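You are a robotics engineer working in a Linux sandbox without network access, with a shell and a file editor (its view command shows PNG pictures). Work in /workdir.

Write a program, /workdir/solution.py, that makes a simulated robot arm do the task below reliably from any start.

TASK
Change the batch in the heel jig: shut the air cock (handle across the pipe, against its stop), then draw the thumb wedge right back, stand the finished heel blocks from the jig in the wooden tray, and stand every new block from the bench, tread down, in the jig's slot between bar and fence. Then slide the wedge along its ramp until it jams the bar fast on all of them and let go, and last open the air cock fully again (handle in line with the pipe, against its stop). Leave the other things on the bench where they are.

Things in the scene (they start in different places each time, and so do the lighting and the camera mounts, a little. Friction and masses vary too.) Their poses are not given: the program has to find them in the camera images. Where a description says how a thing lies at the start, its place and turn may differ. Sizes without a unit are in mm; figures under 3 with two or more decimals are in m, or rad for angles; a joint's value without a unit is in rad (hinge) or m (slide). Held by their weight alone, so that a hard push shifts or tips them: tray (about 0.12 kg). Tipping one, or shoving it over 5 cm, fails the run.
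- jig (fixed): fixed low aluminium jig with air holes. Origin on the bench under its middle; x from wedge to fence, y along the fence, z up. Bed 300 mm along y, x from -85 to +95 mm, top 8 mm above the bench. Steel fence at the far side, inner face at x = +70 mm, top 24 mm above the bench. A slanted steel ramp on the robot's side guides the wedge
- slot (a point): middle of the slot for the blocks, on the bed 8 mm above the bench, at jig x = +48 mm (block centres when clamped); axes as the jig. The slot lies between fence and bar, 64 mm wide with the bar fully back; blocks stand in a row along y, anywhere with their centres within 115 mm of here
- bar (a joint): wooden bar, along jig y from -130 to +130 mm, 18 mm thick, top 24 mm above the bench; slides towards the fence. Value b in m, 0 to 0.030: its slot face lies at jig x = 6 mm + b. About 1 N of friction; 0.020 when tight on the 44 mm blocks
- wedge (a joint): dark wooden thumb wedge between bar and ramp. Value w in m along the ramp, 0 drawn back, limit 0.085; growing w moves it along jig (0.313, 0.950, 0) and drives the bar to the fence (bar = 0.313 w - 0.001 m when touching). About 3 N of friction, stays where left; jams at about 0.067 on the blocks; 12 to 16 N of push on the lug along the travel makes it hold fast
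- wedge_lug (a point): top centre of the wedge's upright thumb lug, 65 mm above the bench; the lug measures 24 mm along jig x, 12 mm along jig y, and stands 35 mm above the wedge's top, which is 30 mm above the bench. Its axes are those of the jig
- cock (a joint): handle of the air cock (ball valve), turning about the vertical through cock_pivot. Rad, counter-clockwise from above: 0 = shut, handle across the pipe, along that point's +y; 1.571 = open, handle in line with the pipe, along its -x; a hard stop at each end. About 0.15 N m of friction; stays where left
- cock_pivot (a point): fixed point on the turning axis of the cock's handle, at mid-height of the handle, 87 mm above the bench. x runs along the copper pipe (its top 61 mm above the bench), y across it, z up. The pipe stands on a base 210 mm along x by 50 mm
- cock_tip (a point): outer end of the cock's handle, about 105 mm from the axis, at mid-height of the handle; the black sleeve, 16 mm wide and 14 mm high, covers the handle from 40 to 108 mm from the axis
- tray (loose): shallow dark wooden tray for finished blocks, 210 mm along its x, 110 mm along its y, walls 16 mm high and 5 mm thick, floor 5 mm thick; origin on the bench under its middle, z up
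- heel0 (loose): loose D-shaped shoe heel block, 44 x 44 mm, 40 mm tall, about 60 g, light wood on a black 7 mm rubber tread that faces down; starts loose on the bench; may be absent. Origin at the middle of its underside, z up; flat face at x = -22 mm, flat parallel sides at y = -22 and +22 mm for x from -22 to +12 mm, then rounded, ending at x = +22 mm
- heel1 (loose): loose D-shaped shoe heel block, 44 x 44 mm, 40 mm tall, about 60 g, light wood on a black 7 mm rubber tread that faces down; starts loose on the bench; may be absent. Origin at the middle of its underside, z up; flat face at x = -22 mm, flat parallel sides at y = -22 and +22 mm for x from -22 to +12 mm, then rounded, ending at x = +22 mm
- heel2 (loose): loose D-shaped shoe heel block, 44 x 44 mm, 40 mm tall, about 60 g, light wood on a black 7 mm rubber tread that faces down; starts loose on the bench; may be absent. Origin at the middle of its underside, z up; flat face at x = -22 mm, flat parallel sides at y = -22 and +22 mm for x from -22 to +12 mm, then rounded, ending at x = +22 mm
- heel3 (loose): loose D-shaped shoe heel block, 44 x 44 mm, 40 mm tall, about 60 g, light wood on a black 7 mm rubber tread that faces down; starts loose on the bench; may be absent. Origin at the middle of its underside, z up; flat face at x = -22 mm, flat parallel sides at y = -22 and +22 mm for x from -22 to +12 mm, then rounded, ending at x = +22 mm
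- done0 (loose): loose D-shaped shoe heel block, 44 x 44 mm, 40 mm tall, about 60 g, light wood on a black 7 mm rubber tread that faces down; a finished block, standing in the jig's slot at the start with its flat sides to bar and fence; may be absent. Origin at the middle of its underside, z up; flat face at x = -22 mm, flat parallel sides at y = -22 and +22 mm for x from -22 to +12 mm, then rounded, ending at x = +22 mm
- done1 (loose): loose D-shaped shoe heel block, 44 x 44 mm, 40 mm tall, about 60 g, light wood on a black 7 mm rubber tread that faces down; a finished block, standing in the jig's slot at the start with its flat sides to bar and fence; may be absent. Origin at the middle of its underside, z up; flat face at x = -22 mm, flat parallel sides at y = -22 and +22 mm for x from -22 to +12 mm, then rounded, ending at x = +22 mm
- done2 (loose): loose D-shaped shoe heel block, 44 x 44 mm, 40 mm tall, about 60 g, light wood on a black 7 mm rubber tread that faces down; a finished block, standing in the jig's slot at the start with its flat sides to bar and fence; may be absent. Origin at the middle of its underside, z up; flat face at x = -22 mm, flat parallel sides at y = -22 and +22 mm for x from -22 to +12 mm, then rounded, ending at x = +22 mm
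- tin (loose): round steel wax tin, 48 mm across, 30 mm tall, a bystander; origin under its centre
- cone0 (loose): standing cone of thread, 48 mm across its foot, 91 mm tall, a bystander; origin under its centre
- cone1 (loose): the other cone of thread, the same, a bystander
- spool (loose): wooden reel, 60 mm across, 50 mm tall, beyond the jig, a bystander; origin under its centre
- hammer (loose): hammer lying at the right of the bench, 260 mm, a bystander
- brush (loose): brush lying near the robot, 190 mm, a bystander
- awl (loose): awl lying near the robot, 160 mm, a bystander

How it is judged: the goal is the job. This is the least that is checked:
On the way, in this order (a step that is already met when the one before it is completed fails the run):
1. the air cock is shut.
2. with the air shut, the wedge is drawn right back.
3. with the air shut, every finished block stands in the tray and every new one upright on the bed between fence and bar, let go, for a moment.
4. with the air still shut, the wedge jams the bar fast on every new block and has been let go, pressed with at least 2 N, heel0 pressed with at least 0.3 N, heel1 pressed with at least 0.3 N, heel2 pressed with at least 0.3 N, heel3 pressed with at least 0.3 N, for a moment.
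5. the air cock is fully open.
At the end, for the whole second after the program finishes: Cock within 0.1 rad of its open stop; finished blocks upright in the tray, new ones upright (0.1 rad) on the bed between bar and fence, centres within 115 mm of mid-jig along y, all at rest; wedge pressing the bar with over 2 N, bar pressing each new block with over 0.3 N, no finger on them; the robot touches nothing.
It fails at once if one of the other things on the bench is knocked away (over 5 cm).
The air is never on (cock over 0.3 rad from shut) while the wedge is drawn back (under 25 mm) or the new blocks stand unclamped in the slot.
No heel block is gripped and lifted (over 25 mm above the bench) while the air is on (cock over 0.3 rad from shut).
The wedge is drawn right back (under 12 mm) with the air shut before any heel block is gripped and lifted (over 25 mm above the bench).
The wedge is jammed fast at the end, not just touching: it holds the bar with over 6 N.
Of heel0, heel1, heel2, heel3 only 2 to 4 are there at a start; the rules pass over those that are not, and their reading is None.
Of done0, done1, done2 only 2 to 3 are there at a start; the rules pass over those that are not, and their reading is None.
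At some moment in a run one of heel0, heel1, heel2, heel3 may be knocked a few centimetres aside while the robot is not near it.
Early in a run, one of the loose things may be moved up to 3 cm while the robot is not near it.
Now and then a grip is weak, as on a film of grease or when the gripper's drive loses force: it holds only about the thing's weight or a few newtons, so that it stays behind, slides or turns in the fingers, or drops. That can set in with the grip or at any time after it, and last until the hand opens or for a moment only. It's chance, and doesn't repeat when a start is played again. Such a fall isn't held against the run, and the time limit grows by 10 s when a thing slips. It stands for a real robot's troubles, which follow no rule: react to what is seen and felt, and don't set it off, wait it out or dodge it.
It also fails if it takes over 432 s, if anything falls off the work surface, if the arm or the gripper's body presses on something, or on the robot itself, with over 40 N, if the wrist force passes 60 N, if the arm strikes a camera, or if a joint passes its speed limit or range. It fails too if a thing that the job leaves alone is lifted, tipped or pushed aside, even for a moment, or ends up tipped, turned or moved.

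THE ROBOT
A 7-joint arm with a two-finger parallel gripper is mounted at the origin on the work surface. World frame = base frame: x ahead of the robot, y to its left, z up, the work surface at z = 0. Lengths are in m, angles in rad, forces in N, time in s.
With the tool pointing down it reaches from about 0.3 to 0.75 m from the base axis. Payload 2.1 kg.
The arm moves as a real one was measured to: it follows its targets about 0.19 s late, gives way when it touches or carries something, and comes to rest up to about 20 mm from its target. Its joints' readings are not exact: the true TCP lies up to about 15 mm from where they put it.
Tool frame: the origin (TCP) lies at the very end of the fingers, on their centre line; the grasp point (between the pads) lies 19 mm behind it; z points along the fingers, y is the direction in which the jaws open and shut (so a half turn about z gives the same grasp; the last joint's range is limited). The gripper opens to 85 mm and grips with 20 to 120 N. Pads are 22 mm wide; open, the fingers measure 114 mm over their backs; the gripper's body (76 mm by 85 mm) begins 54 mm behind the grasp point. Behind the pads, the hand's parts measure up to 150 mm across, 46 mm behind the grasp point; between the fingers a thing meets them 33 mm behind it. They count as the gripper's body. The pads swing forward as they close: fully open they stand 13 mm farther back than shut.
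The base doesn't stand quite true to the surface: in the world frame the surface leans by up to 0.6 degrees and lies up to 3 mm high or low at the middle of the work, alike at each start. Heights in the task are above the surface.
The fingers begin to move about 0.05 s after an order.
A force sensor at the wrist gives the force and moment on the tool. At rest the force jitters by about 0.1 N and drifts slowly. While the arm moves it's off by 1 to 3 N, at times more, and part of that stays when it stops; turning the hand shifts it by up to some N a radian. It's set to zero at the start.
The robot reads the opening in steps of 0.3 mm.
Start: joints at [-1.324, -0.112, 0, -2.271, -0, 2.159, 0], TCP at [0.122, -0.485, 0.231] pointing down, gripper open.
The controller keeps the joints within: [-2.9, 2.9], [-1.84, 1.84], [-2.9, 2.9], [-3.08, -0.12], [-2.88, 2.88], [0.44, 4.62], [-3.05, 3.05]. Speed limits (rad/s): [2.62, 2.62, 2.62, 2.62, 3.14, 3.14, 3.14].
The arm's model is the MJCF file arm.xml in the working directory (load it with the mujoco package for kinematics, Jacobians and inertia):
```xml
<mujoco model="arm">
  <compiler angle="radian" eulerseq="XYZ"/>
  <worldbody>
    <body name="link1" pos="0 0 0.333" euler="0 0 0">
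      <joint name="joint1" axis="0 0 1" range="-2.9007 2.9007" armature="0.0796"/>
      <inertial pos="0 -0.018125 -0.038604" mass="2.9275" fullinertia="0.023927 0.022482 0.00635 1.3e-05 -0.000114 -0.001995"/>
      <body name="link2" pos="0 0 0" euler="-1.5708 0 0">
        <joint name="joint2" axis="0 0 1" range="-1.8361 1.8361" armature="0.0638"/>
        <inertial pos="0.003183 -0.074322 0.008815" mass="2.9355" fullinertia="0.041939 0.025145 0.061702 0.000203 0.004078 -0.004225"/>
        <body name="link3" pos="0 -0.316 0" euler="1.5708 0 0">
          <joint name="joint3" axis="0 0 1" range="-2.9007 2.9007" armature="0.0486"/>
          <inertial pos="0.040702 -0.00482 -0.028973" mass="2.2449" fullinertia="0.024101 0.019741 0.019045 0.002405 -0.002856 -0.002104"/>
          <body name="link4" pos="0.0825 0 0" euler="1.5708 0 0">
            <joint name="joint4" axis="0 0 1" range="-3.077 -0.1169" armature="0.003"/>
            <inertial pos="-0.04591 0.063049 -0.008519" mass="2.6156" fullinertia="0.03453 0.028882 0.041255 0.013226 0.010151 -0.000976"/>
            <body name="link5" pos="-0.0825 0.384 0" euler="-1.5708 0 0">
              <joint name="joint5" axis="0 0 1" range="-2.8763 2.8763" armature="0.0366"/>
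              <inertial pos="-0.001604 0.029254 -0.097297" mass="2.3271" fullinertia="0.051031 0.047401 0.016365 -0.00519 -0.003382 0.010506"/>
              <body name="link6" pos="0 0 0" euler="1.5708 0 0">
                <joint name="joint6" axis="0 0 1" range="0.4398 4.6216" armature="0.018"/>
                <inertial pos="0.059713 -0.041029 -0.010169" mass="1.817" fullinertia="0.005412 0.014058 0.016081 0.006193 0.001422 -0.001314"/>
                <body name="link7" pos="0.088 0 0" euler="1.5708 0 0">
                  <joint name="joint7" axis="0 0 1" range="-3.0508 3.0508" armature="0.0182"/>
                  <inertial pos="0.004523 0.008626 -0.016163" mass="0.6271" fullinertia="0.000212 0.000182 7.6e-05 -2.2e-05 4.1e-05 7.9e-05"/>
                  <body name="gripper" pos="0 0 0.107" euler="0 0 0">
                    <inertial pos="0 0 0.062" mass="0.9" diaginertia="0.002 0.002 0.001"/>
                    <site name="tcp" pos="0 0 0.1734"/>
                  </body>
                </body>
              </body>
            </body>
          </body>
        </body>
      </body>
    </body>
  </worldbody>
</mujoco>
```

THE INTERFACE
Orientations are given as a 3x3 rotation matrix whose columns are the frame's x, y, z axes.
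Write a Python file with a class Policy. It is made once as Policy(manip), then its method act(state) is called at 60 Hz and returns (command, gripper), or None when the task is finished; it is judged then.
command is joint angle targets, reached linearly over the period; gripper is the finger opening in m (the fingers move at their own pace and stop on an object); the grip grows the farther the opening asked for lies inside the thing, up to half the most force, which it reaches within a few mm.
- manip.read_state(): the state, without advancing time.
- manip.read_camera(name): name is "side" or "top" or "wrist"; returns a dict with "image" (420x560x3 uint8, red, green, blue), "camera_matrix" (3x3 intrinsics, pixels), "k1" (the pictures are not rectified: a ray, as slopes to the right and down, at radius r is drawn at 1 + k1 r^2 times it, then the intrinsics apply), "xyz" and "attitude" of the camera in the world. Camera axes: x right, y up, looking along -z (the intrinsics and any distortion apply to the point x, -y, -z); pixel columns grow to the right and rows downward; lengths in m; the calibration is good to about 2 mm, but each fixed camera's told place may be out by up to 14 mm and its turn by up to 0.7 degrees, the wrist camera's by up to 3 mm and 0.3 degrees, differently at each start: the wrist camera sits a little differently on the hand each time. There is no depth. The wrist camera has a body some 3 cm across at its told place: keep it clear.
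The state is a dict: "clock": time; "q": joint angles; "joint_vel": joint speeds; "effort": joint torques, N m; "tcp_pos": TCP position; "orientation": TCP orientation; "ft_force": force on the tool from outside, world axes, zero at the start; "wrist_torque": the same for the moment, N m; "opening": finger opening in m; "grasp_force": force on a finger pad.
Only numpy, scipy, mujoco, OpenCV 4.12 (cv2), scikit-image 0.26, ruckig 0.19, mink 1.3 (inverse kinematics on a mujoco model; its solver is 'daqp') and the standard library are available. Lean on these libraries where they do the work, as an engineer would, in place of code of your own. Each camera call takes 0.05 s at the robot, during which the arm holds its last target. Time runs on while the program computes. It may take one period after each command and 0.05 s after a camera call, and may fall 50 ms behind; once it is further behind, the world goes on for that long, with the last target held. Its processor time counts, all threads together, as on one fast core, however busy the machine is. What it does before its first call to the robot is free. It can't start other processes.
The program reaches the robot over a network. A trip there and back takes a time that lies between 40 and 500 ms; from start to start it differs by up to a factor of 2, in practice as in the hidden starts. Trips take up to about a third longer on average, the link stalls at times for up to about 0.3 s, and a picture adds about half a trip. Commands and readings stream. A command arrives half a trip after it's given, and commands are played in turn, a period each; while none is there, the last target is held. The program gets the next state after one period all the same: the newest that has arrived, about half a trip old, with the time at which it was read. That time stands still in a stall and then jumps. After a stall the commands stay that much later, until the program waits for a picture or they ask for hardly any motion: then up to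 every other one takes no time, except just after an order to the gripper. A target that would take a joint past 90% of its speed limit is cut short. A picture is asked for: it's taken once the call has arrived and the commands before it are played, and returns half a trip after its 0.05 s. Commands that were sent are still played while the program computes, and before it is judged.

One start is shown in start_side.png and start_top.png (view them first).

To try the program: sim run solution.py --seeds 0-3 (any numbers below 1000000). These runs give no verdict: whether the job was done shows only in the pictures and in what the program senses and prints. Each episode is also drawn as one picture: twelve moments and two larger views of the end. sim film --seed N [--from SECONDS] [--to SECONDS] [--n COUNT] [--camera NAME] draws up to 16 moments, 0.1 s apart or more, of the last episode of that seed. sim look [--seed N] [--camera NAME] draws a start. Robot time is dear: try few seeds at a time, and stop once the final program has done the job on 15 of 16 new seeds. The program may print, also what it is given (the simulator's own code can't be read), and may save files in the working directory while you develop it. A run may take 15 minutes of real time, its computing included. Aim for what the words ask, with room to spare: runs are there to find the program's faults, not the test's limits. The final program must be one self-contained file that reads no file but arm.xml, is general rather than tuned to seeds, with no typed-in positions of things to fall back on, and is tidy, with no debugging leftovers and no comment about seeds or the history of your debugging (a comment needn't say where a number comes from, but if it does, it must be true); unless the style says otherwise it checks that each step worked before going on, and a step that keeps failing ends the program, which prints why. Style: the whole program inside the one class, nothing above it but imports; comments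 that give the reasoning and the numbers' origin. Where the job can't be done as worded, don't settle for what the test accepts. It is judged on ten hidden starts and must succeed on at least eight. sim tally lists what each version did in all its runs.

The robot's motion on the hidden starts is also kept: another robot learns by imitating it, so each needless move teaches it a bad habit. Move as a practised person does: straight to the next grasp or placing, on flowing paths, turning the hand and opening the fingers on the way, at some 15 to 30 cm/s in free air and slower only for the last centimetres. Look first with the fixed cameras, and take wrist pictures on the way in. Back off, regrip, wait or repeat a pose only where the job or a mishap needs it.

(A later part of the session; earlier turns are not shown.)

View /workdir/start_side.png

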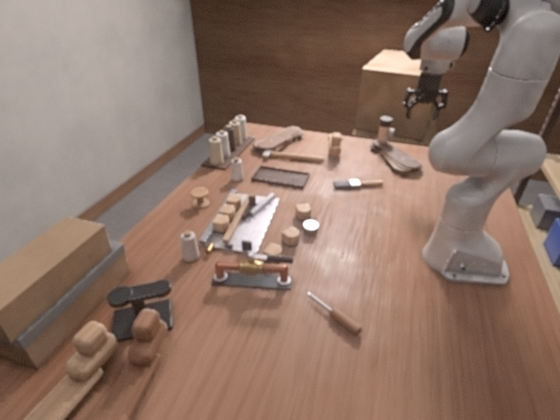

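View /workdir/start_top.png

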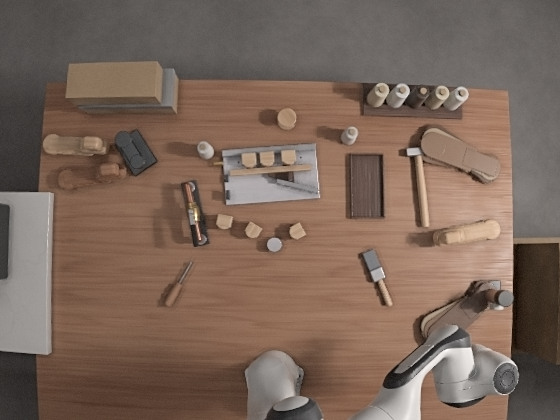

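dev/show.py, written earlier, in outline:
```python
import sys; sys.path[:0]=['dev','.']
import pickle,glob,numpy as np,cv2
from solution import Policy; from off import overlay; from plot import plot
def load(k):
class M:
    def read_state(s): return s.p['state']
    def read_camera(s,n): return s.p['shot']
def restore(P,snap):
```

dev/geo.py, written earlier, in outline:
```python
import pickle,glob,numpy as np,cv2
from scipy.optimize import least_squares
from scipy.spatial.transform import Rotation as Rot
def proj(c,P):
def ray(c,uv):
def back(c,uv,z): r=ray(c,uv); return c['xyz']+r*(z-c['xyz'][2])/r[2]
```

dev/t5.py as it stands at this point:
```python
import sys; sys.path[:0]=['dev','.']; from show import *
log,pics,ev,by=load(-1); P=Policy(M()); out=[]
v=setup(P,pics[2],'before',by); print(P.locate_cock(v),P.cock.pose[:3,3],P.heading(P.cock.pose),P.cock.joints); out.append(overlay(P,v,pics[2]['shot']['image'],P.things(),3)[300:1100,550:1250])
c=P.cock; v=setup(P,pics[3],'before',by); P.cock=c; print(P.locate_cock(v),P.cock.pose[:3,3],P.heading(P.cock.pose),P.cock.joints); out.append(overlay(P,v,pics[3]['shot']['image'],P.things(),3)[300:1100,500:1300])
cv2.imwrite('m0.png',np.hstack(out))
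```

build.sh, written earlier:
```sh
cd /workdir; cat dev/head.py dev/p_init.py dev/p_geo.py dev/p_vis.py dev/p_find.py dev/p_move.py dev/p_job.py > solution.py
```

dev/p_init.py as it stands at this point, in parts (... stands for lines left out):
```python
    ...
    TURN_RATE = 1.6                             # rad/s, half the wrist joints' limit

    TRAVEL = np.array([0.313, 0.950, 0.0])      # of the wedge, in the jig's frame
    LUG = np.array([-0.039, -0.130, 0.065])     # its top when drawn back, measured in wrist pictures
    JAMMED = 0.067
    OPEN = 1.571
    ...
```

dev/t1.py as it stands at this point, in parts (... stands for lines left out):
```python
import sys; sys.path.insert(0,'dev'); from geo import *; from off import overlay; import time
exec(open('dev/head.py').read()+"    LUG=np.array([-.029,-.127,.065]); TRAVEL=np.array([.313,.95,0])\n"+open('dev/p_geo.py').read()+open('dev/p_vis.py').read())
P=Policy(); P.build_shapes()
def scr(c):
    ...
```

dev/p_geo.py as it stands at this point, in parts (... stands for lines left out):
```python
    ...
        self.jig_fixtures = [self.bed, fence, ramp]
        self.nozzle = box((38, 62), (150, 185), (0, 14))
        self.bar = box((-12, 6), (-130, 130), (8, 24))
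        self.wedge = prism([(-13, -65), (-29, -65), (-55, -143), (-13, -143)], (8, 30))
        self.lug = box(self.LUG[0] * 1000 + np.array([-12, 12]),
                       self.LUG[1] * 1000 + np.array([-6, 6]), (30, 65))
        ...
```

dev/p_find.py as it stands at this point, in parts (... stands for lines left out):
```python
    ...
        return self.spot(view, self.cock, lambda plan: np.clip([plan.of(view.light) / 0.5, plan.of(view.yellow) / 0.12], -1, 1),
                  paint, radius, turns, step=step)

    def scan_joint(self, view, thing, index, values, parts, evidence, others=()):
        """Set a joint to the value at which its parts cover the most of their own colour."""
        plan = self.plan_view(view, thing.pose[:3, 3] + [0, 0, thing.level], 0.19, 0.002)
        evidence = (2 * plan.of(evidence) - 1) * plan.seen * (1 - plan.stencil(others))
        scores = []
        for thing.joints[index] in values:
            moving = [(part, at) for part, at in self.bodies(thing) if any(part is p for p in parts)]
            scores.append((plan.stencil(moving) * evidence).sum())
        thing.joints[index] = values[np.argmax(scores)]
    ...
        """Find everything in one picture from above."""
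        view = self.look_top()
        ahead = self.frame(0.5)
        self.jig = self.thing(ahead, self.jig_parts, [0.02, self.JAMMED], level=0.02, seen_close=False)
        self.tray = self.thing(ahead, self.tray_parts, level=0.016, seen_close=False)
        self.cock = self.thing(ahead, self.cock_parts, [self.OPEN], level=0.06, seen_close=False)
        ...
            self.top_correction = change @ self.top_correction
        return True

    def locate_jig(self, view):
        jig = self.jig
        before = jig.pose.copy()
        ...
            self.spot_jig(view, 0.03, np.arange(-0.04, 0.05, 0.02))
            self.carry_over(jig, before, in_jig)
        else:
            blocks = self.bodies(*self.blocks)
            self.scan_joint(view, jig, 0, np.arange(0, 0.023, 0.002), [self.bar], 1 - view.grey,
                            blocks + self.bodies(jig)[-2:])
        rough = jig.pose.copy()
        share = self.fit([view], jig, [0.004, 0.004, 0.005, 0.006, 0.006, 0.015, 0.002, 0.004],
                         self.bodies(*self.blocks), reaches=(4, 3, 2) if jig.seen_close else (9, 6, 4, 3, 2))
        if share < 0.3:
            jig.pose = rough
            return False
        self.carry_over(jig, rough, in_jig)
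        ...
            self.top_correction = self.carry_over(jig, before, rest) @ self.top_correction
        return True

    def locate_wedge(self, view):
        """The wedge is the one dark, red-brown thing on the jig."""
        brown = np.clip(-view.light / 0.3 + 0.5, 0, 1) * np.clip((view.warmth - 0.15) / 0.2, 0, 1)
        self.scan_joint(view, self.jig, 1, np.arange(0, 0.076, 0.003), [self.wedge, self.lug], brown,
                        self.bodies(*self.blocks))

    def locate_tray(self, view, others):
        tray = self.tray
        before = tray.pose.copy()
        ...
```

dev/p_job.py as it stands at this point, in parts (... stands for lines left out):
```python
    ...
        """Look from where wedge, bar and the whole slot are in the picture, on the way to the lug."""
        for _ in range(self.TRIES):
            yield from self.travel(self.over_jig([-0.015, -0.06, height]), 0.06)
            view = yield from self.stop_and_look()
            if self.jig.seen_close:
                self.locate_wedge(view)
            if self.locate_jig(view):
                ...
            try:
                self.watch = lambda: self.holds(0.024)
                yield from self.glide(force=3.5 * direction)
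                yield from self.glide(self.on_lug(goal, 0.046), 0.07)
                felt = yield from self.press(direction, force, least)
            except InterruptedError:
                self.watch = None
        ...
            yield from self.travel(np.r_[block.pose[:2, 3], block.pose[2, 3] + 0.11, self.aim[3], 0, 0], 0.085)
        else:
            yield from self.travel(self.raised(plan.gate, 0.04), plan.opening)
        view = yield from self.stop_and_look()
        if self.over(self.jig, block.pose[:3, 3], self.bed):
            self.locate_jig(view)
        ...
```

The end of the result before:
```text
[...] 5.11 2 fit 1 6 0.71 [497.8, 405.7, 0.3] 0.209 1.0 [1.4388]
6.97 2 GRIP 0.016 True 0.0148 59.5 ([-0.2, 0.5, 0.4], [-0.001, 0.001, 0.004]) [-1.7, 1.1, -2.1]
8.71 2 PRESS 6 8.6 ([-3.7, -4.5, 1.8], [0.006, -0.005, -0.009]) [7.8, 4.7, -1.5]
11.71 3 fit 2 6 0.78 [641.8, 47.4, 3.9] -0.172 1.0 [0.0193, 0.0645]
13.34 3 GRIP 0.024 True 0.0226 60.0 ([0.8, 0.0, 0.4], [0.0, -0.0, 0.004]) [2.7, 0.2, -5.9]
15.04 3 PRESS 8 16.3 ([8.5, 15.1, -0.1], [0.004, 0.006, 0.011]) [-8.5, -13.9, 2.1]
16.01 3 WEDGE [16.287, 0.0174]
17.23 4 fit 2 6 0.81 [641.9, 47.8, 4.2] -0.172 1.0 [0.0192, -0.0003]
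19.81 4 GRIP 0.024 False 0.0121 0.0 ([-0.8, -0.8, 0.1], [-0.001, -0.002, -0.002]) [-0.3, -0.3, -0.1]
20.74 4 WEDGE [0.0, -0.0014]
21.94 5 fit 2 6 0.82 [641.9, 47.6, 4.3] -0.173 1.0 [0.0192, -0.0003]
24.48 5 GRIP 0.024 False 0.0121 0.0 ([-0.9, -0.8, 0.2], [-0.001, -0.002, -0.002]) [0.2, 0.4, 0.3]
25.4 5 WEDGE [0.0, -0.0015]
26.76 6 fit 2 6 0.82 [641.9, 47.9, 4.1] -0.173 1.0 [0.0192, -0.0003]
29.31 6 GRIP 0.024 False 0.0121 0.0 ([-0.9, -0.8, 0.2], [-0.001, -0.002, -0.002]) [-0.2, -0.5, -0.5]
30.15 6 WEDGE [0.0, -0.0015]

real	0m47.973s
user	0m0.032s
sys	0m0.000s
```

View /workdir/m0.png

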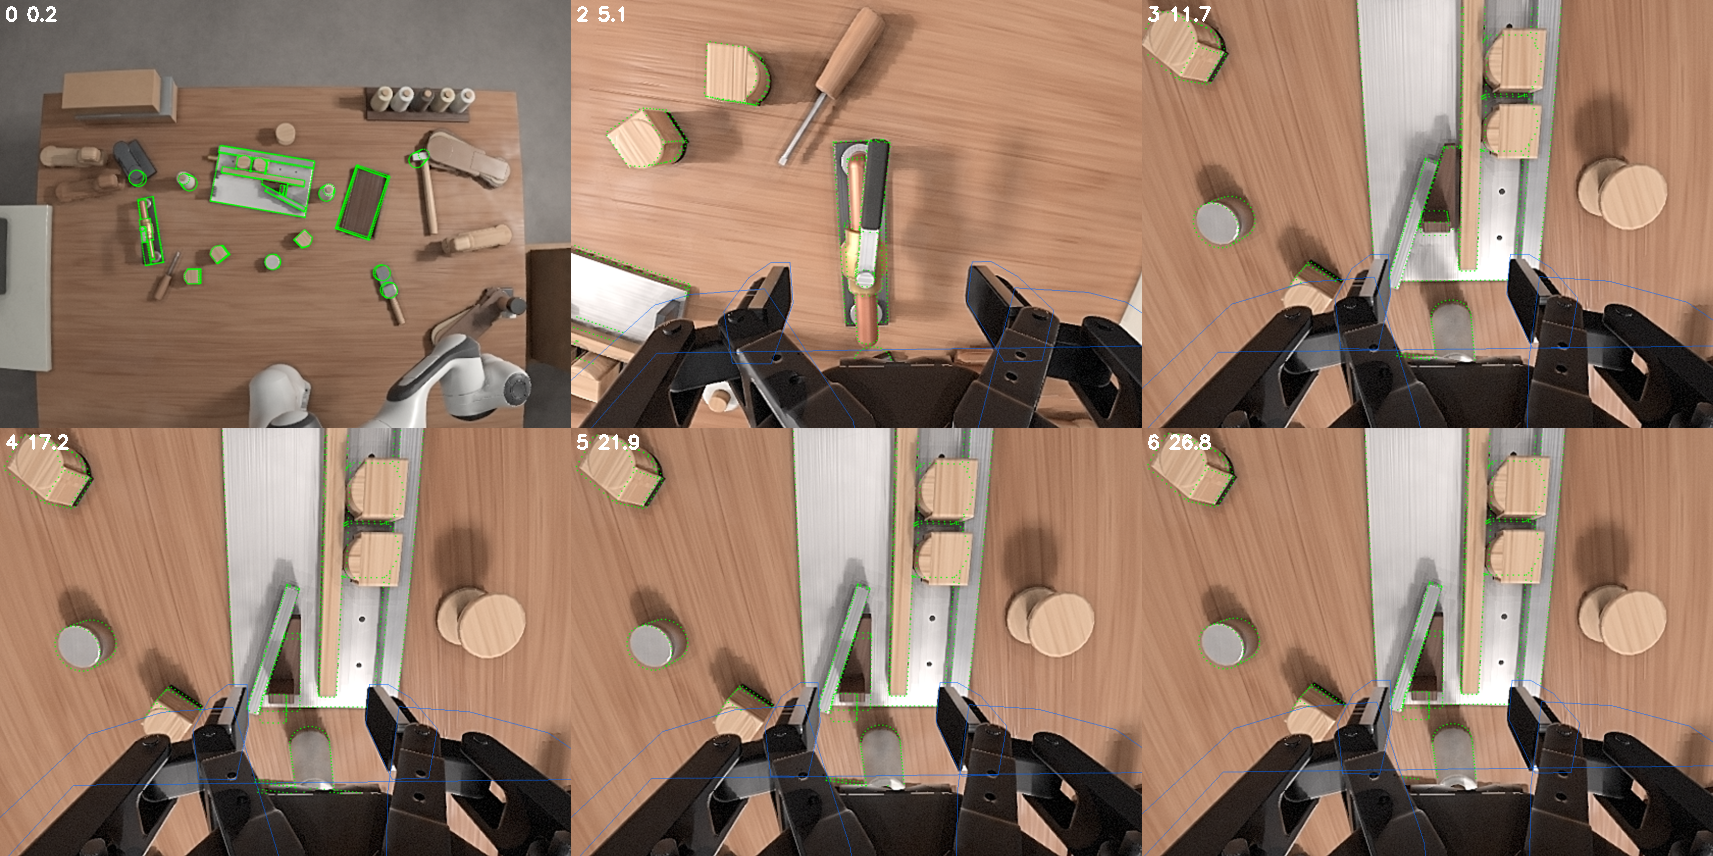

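```bash
cd /workdir; cat > dev/t5.py <<'EOF'
import sys; sys.path[:0]=['dev','.']; from show import *; from geo import ortho
log,pics,ev,by=load(-1); P=Policy(M()); out=[]
for i in (3,4):
    v=setup(P,pics[i],'after',by); cc=dict(pics[i]['shot']); Ti=np.linalg.inv(P.jig.pose); cc['xyz']=P.apply(Ti,v.pose[:3,3]); cc['attitude']=Ti[:3,:3]@cc['attitude']
    out.append(np.hstack([ortho(cc,np.zeros(3),0,h,.09,.17,.00025)[150:,560:] for h in (.03,.065)]))
cv2.imwrite('m0.png',np.vstack(out))
EOF
python dev/t5.py; python dev/show.py -1 t 11 17
```

View /workdir/m0.png

View /workdir/m1.png

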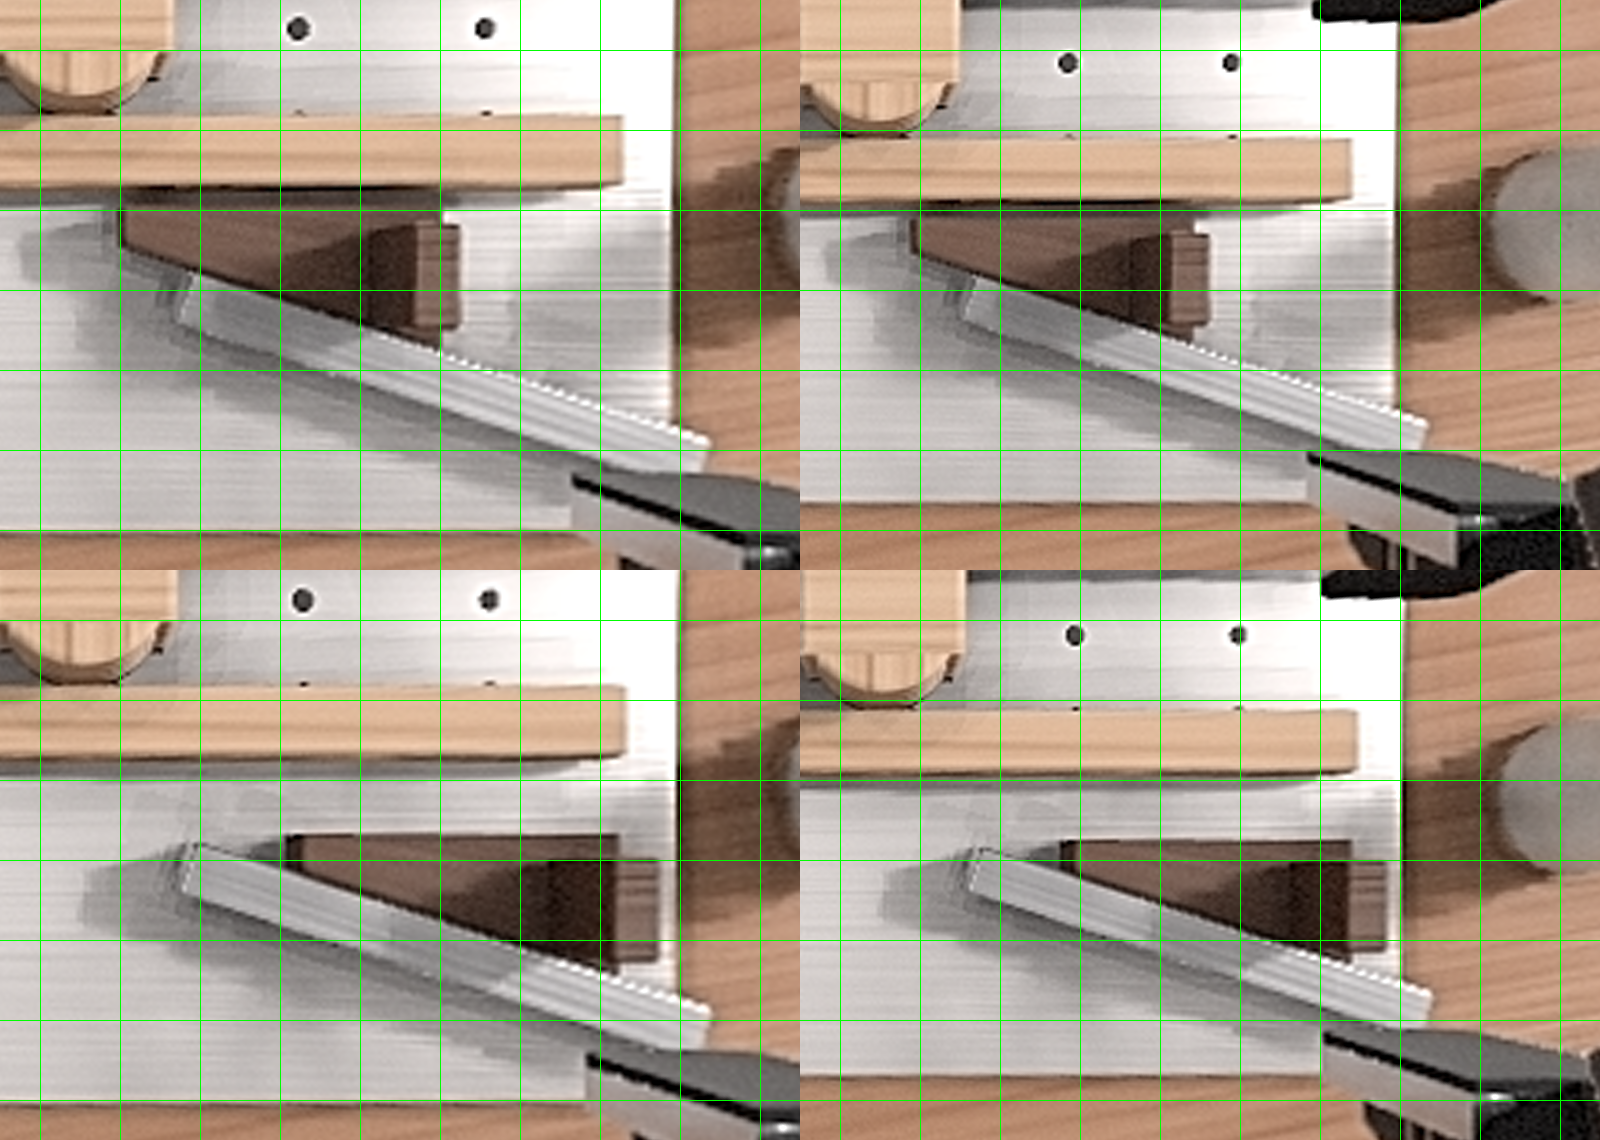

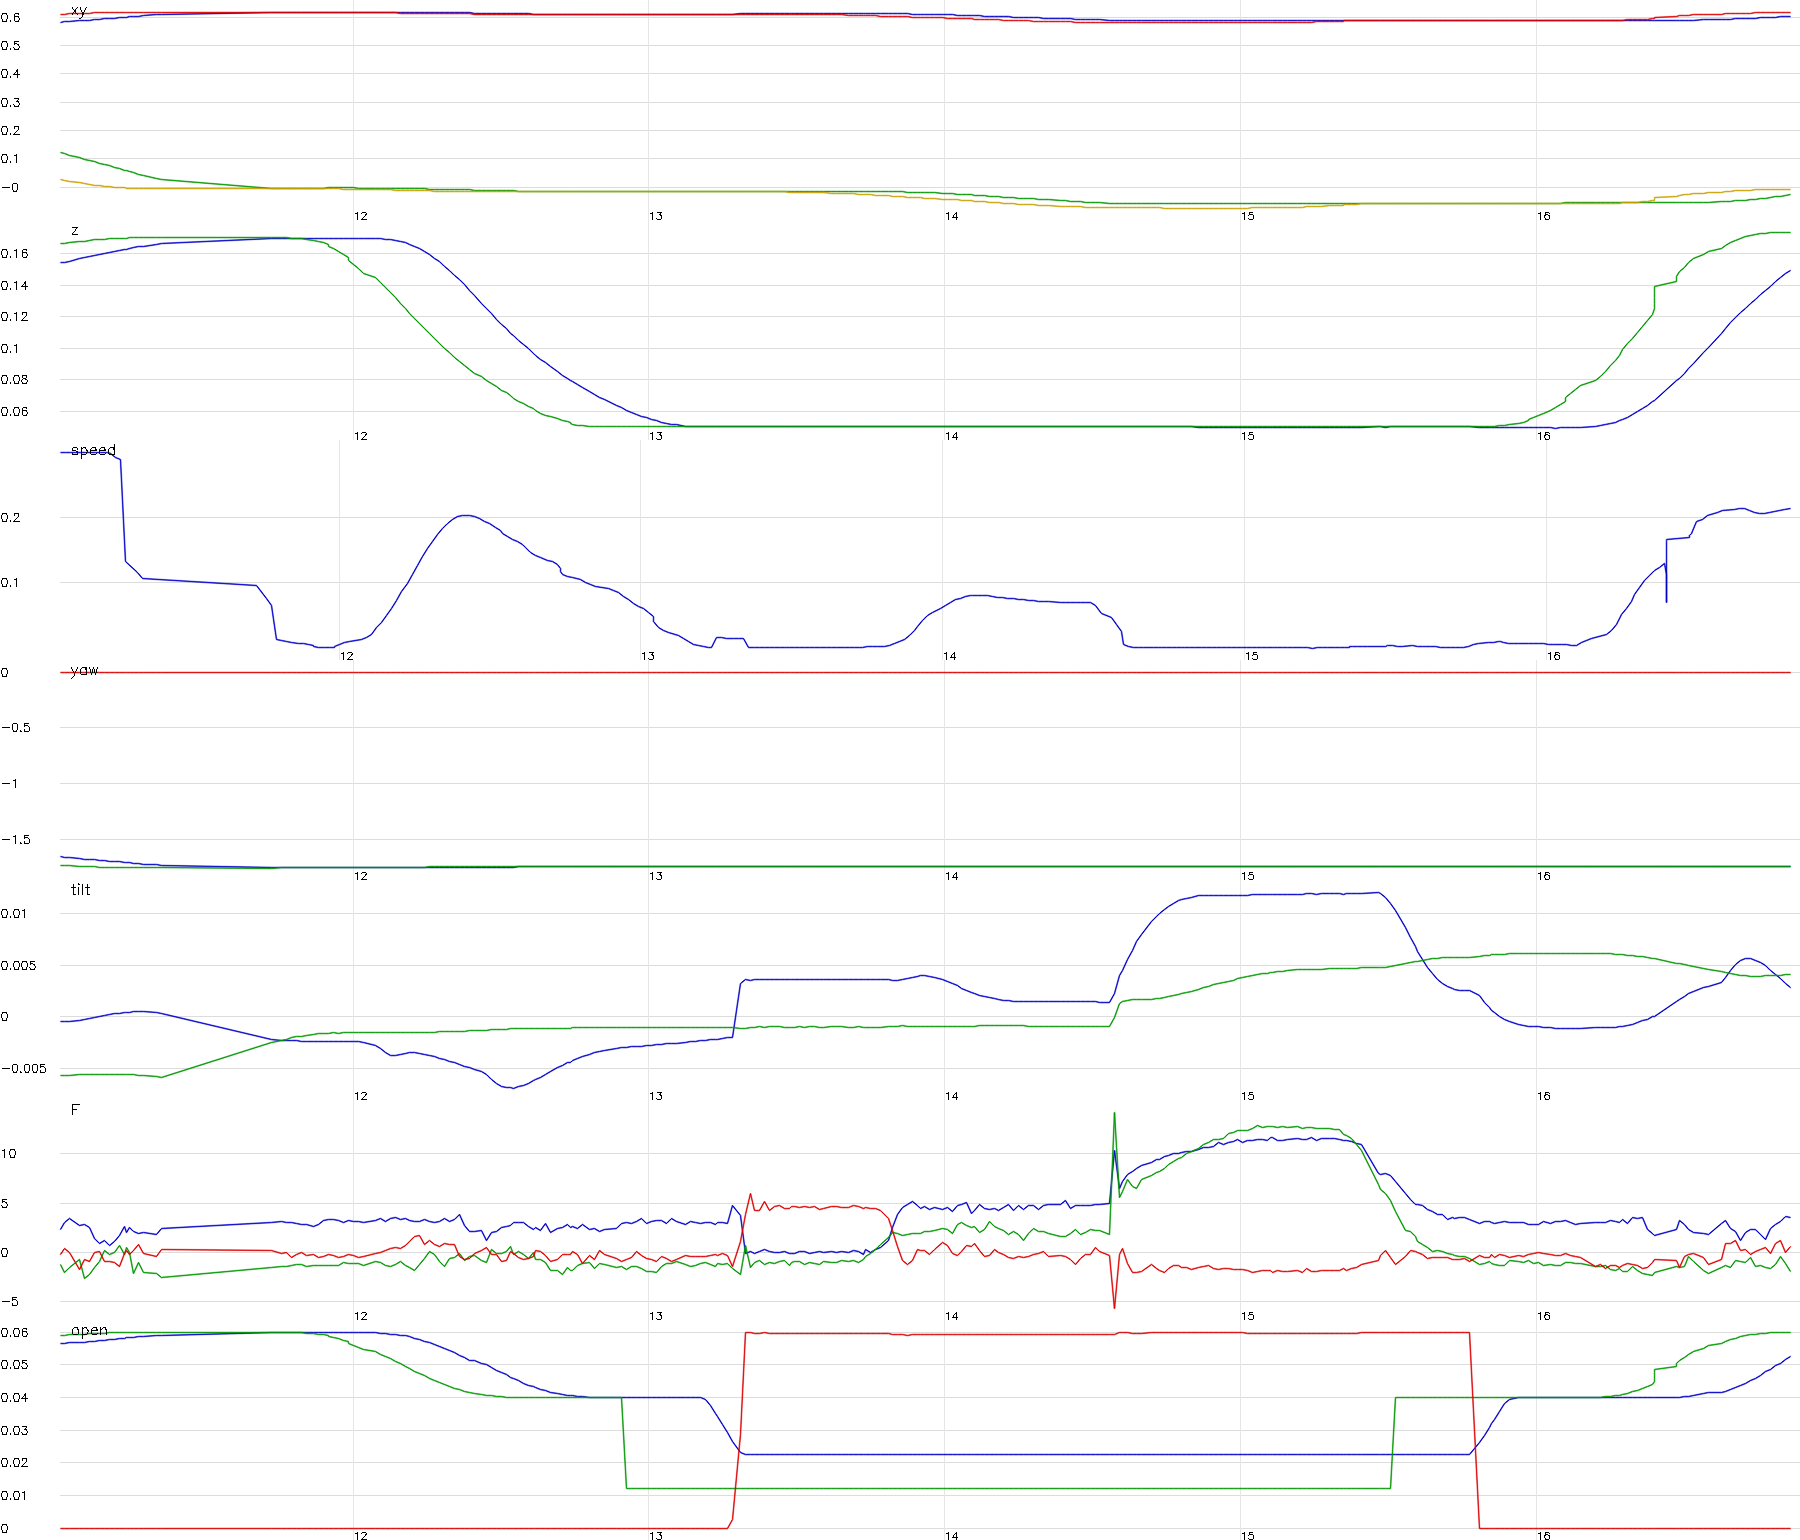

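```bash
cd /workdir; python - <<'EOF'
def sub(f,*prs):
    s=open(f).read()
    for a,b in prs:
        assert a in s,(f,a); s=s.replace(a,b)
    open(f,'w').write(s)
sub('dev/p_init.py',("[-0.039, -0.130, 0.065]","[-0.032, -0.111, 0.065]"))
sub('dev/p_geo.py',("[(-13, -65), (-29, -65), (-55, -143), (-13, -143)]","[(-13, -45), (-23, -45), (-49, -125), (-13, -125)]"))
s=open('dev/p_find.py').read()
a=s.index("    def locate_wedge"); b=s.index("    def locate_tray"); s=s[:a]+s[b:]; open('dev/p_find.py','w').write(s)
sub('dev/p_find.py',('''    def locate_jig(self, view):''','''    def locate_jig(self, view, seek_wedge=False):'''),
('''        else:
            blocks = self.bodies(*self.blocks)
            self.scan_joint(view, jig, 0, np.arange(0, 0.023, 0.002), [self.bar], 1 - view.grey,
                            blocks + self.bodies(jig)[-2:])
''','''        blocks = self.bodies(*self.blocks)
        if seek_wedge:
            # The wedge is the one dark, red-brown thing on the bed.
            brown = np.clip(0.5 - view.light / 0.3, 0, 1) * np.clip((view.warmth - 0.15) / 0.2, 0, 1)
            self.scan_joint(view, jig, 1, np.arange(0, 0.076, 0.003), [self.wedge, self.lug], brown, blocks, self.bed)
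        self.scan_joint(view, jig, 0, np.arange(0, 0.023, 0.002), [self.bar], 1 - view.grey,
                        blocks + self.bodies(jig)[-2:], self.bed)
'''),("evidence, others=()):","evidence, others=(), ground=None):"),
('''(1 - plan.stencil(others))
        scores''','''(1 - plan.stencil(others))
        if ground:
            evidence *= plan.stencil([(ground, thing.pose)])
        scores'''),("[0.02, self.JAMMED], level","[0.02, self.JAMMED / 2], level"))
sub('dev/p_job.py',('''            view = yield from self.stop_and_look()
            if self.jig.seen_close:
                self.locate_wedge(view)
            if self.locate_jig(view):''','''            view = yield from self.stop_and_look()
            if self.locate_jig(view, seek_wedge=True):'''),
('''                yield from self.glide(self.on_lug(goal, 0.046), 0.07)
''','''                yield from self.glide(self.on_lug(goal + np.clip(start - goal, -0.008, 0.008), 0.046), 0.08)
                yield from self.glide(self.on_lug(goal, 0.046), 0.03)
'''))
open('dev/sub.py','w').write('''def sub(f,*prs):
    f='/workdir/dev/p_%s.py'%f; s=open(f).read()
    for a,b in prs:
        assert a in s,(f,a); s=s.replace(a,b)
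    open(f,'w').write(s)
def cut(f,a,b,new):
    f='/workdir/dev/p_%s.py'%f; s=open(f).read(); i=s.index(a); j=s.index(b,i) if b else len(s); open(f,'w').write(s[:i]+new+s[j:])
''')
EOF
sh dev/build.sh; cat > dev/t5.py <<'EOF'
import sys; sys.path[:0]=['dev','.']; from show import *
log,pics,ev,by=load(-1); P=Policy(M())
for i in (3,4):
    v=setup(P,pics[i],'before',by); print(P.locate_jig(v,True),P.jig.pose[:3,3],P.jig.joints)
EOF
python dev/t5.py;  time sim run dev/dbg.py --seeds 0; python dev/show.py -1 efp;  python dev/show.py -1 t
```

View /workdir/m0.png

```text
True [0.64173886 0.04716668 0.00387908] [0.01914523 0.04751645]
True [0.64189788 0.04765008 0.0041561 ] [ 0.01917166 -0.00012927]
seed 0: ran (71.95 s, 1.97 s of it while the program computed)
  peaks (forces smoothed over 0.04 s; joint_speed as a share of its limit): {'wrist_N': 13.19, 'joint_speed': 0.52}
  printed:
    Batch changed in 70 s.
    data/run_17992241112.pkl trip 0.22 wc [-1.7  0.7  1.7]
seed 0 drawn, picture: /workdir/pics/film_5_0.png
1 run
0.99 1 fit 0 2 0.54 [123.2, -485.9, 230.6] -1.324 -1.0 []
5.1 2 fit 1 6 0.72 [497.8, 405.7, 0.3] 0.209 1.0 [1.4386]
6.98 2 GRIP 0.016 True 0.0148 59.5 ([-0.1, 0.5, 0.4], [-0.001, 0.001, 0.004]) [-1.7, 1.2, -2.4]
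8.73 2 PRESS 6 8.3 ([-3.7, -4.5, 1.8], [0.006, -0.006, -0.009]) [7.6, 4.5, -1.8]
11.75 3 fit 2 6 0.75 [641.7, 47.0, 3.9] -0.173 1.0 [0.0193, 0.0478]
13.43 3 GRIP 0.024 True 0.0226 58.7 ([-0.8, 0.2, 0.3], [0.001, -0.001, -0.002]) [4.8, -1.2, -2.1]
14.96 3 PRESS 8 8.6 ([-0.7, 1.1, -0.1], [0.001, -0.0, -0.0]) [-3.2, -8.0, 0.3]
15.88 3 WEDGE [8.5717, 0.0006]
15.88 3 plan 0.42 6.4 [0.69, 0.054, 0.032, -1.744, 0.0, 0.0] 0.064 0 [0.538, -0.254, 0.029, -1.904, 0.0, 0.0]
17.23 4 fit 2 6 0.74 [642.7, 48.6, 4.3] -0.169 1.0 [0.0173, 0.0006]
17.23 4 fit 0 2 0.48 [690.4, 50.0, 33.0] 1.42 1.0 []
17.23 4 fit 0 2 0.77 [690.8, 49.6, 32.7] 2.977 1.0 []
17.23 4 fit 0 2 0.62 [690.6, 49.8, 33.4] -1.733 1.0 []
17.23 4 plan 0.43 6.8 [0.691, 0.05, 0.033, -1.735, 0.0, -0.0] 0.064 1 [0.618, -0.282, 0.029, -1.904, -0.0, 0.0]
18.86 4 GRIP 0.044 True 0.0425 61.3 ([-0.5, 0.7, 0.7], [0.0, 0.0, -0.002]) [4.4, -1.5, 0.8]
21.77 5 fit 0 5 0.51 [576.5, -271.9, 3.3] -0.244 1.0 []
23.18 5 PRESS 2.5 2.6 ([0.2, -0.2, 1.6], [0.006, -0.001, -0.001]) [0.9, -0.5, -2.6]
23.66 5 plan 0.47 6.5 [0.698, 0.102, 0.032, -1.74, 0.0, 0.0] 0.064 0 [0.535, -0.262, 0.028, -1.815, 0.0, 0.0]
26.08 6 fit 2 6 0.88 [643.3, 48.9, 4.9] -0.17 1.0 [-0.001, 0.0006]
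26.08 6 fit 0 2 0.76 [701.2, 105.1, 32.8] 2.968 1.0 []
26.08 6 fit 0 2 0.6 [701.2, 105.2, 33.2] -1.742 1.0 []
26.08 6 fit 0 2 0.42 [702.1, 107.1, 32.6] 1.366 1.0 []
26.08 6 plan 0.44 6.4 [0.701, 0.105, 0.033, -1.744, 0.0, 0.0] 0.064 0 [0.535, -0.262, 0.028, -1.815, -0.0, 0.0]
27.82 6 GRIP 0.044 True 0.0425 61.5 ([-1.2, 0.2, 1.6], [0.001, -0.002, -0.005]) [1.5, -0.0, 0.6]
31.06 6 PRESS 2.5 2.0 ([-0.8, 0.6, 1.2], [0.001, -0.001, -0.002]) [0.3, -0.6, -2.0]
32.77 7 fit 0 5 0.56 [576.0, -272.0, 3.8] -0.246 1.0 []
32.77 7 fit 0 2 0.85 [535.1, -260.6, 29.3] 2.905 1.0 []
32.77 7 fit 0 2 0.7 [535.5, -260.3, 29.4] 1.316 1.0 []
32.77 7 fit 0 2 0.66 [535.3, -260.7, 28.9] -1.82 1.0 []
32.77 7 fit 0 2 0.76 [618.3, -283.5, 29.2] 2.906 1.0 []
32.77 7 fit 0 2 0.48 [624.4, -284.8, 29.4] -0.244 1.0 []
32.77 7 fit 0 2 0.33 [619.4, -285.0, 28.7] -2.099 1.0 []
32.77 7 plan 0.82 12.8 [0.461, -0.084, 0.024, -2.371, 0.0, 0.0] 0.064 0 [0.671, -0.014, 0.033, -1.741, 0.0, 0.0]
34.63 8 fit 0 2 0.57 [460.5, -79.1, 23.6] -0.818 1.0 []
34.63 8 fit 0 2 0.83 [460.3, -79.2, 23.2] -2.389 1.0 []
34.63 8 fit 0 2 0.48 [459.3, -77.6, 23.8] 2.301 1.0 []
34.63 8 plan 0.55 12.8 [0.46, -0.079, 0.023, -2.389, 0.0, 0.0] 0.064 0 [0.671, -0.014, 0.033, -1.741, -0.0, 0.0]
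36.19 8 GRIP 0.044 True 0.0428 62.6 ([-1.1, -0.2, 1.6], [0.0, -0.0, -0.0]) [0.8, -0.1, -0.6]
38.77 8 PRESS 2.5 4.7 ([0.3, -0.5, 3.0], [0.002, -0.002, -0.001]) [1.4, -0.3, -4.7]
39.27 8 plan 2.68 12.8 [0.42, 0.178, 0.024, 0.662, 0.0, 0.0] 0.064 2 [0.69, 0.099, 0.033, -1.741, -0.0, 0.0]
41.45 9 fit 0 2 0.74 [424.2, 189.0, 21.7] 0.674 1.0 []
41.45 9 fit 0 2 0.56 [423.9, 189.0, 22.1] 2.258 1.0 []
41.45 9 fit 0 2 0.47 [422.8, 187.9, 22.6] -2.465 1.0 []
41.45 9 fit 0 2 0.89 [351.8, 269.3, 21.6] 1.636 1.0 []
41.45 9 fit 0 2 0.51 [351.8, 269.3, 21.5] -3.081 1.0 []
41.45 9 fit 0 2 0.55 [352.1, 269.1, 21.6] 0.046 1.0 []
41.45 9 plan 1.5 12.8 [0.424, 0.189, 0.022, 0.674, 0.0, -0.0] 0.064 2 [0.69, 0.099, 0.033, -1.741, 0.0, 0.0]
43.12 9 GRIP 0.044 True 0.0428 62.8 ([0.5, -1.0, 2.1], [0.0, -0.003, -0.002]) [0.4, -1.0, -0.7]
46.19 9 PRESS 2.5 4.1 ([-0.4, 0.1, 2.9], [-0.004, -0.0, -0.003]) [1.6, 0.2, -4.1]
46.7 9 plan 0.63 12.8 [0.352, 0.269, 0.022, -1.506, 0.0, 0.0] 0.064 1 [0.681, 0.043, 0.033, -1.741, -0.0, 0.0]
48.83 10 fit 0 2 0.49 [352.8, 269.0, 21.2] 1.429 1.0 []
48.83 10 fit 0 2 0.56 [351.5, 270.1, 22.2] 0.026 1.0 []
48.83 10 fit 0 2 0.31 [352.1, 263.4, 21.6] -1.7 1.0 []
48.83 10 plan 2.05 12.8 [0.352, 0.27, 0.022, 0.026, 0.0, 0.0] 0.064 1 [0.681, 0.043, 0.033, -1.741, 0.0, 0.0]
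51.31 10 GRIP 0.044 True 0.0425 60.7 ([1.1, -0.1, 2.7], [0.001, -0.004, 0.004]) [-0.4, 0.0, -1.3]
54.49 10 PRESS 2.5 2.4 ([-0.2, 0.1, 1.0], [-0.003, -0.0, -0.003]) [0.4, 0.0, -2.4]
56.24 11 fit 2 6 0.85 [641.9, 47.5, 4.1] -0.172 1.0 [0.0007, 0.0004]
56.24 11 fit 0 2 0.74 [660.8, -15.0, 32.7] -1.81 1.0 []
56.24 11 fit 0 2 0.48 [658.1, -9.3, 32.2] 1.394 1.0 []
56.24 11 fit 0 2 0.58 [660.7, -14.1, 33.0] -0.18 1.0 []
56.24 11 fit 0 2 0.86 [688.8, 97.2, 32.7] -1.766 1.0 []
56.24 11 fit 0 2 0.56 [689.3, 99.9, 31.9] -0.184 1.0 []
56.24 11 fit 0 2 0.45 [688.9, 99.3, 32.2] 3.007 1.0 []
56.24 11 fit 0 2 0.8 [680.7, 41.0, 32.3] -0.165 1.0 []
56.24 11 fit 0 2 0.58 [680.6, 41.1, 32.2] 1.408 1.0 []
56.24 11 fit 0 2 0.5 [678.2, 41.5, 32.2] 2.966 1.0 []
58.12 11 GRIP 0.024 True 0.0226 58.6 ([-0.8, 0.6, 0.3], [-0.001, 0.002, -0.002]) [4.5, -2.4, -3.9]
59.92 11 PRESS 14 12.8 ([0.3, 2.7, 1.3], [-0.0, 0.002, 0.001]) [6.7, 10.9, -1.2]
60.86 11 WEDGE [12.76, 0.0696]
61.84 12 fit 2 6 0.79 [641.6, 48.2, 4.1] -0.172 1.0 [0.0201, 0.068]
61.84 12 fit 0 2 0.84 [679.1, -15.0, 33.0] -1.735 1.0 []
61.84 12 fit 0 2 0.5 [676.8, -14.9, 32.6] 2.959 1.0 []
61.84 12 fit 0 2 0.35 [679.4, -9.6, 33.0] 1.353 1.0 []
61.84 12 fit 0 2 0.73 [698.3, 96.2, 32.0] -1.711 1.0 []
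61.84 12 fit 0 2 0.42 [698.7, 101.4, 32.9] 1.383 1.0 []
61.84 12 fit 0 2 0.5 [698.3, 98.9, 32.2] -0.182 1.0 []
61.84 12 fit 0 2 0.89 [688.2, 40.4, 33.1] -0.175 1.0 []
61.84 12 fit 0 2 0.47 [680.4, 41.8, 32.0] -1.766 1.0 []
61.84 12 fit 0 2 0.33 [686.0, 41.7, 32.4] 1.342 1.0 []
64.49 13 fit 1 6 0.66 [496.1, 402.0, -1.6] 0.2 1.0 [0.0088]
66.43 13 GRIP 0.016 True 0.0151 60.1 ([-1.0, -1.3, 0.1], [-0.001, -0.003, -0.004]) [2.2, 1.1, -4.8]
68.78 13 PRESS 6 9.1 ([2.2, 5.6, -1.2], [-0.003, -0.01, 0.006]) [1.1, -9.1, 1.6]

real	1m52.807s
user	0m0.033s
sys	0m0.005s
```

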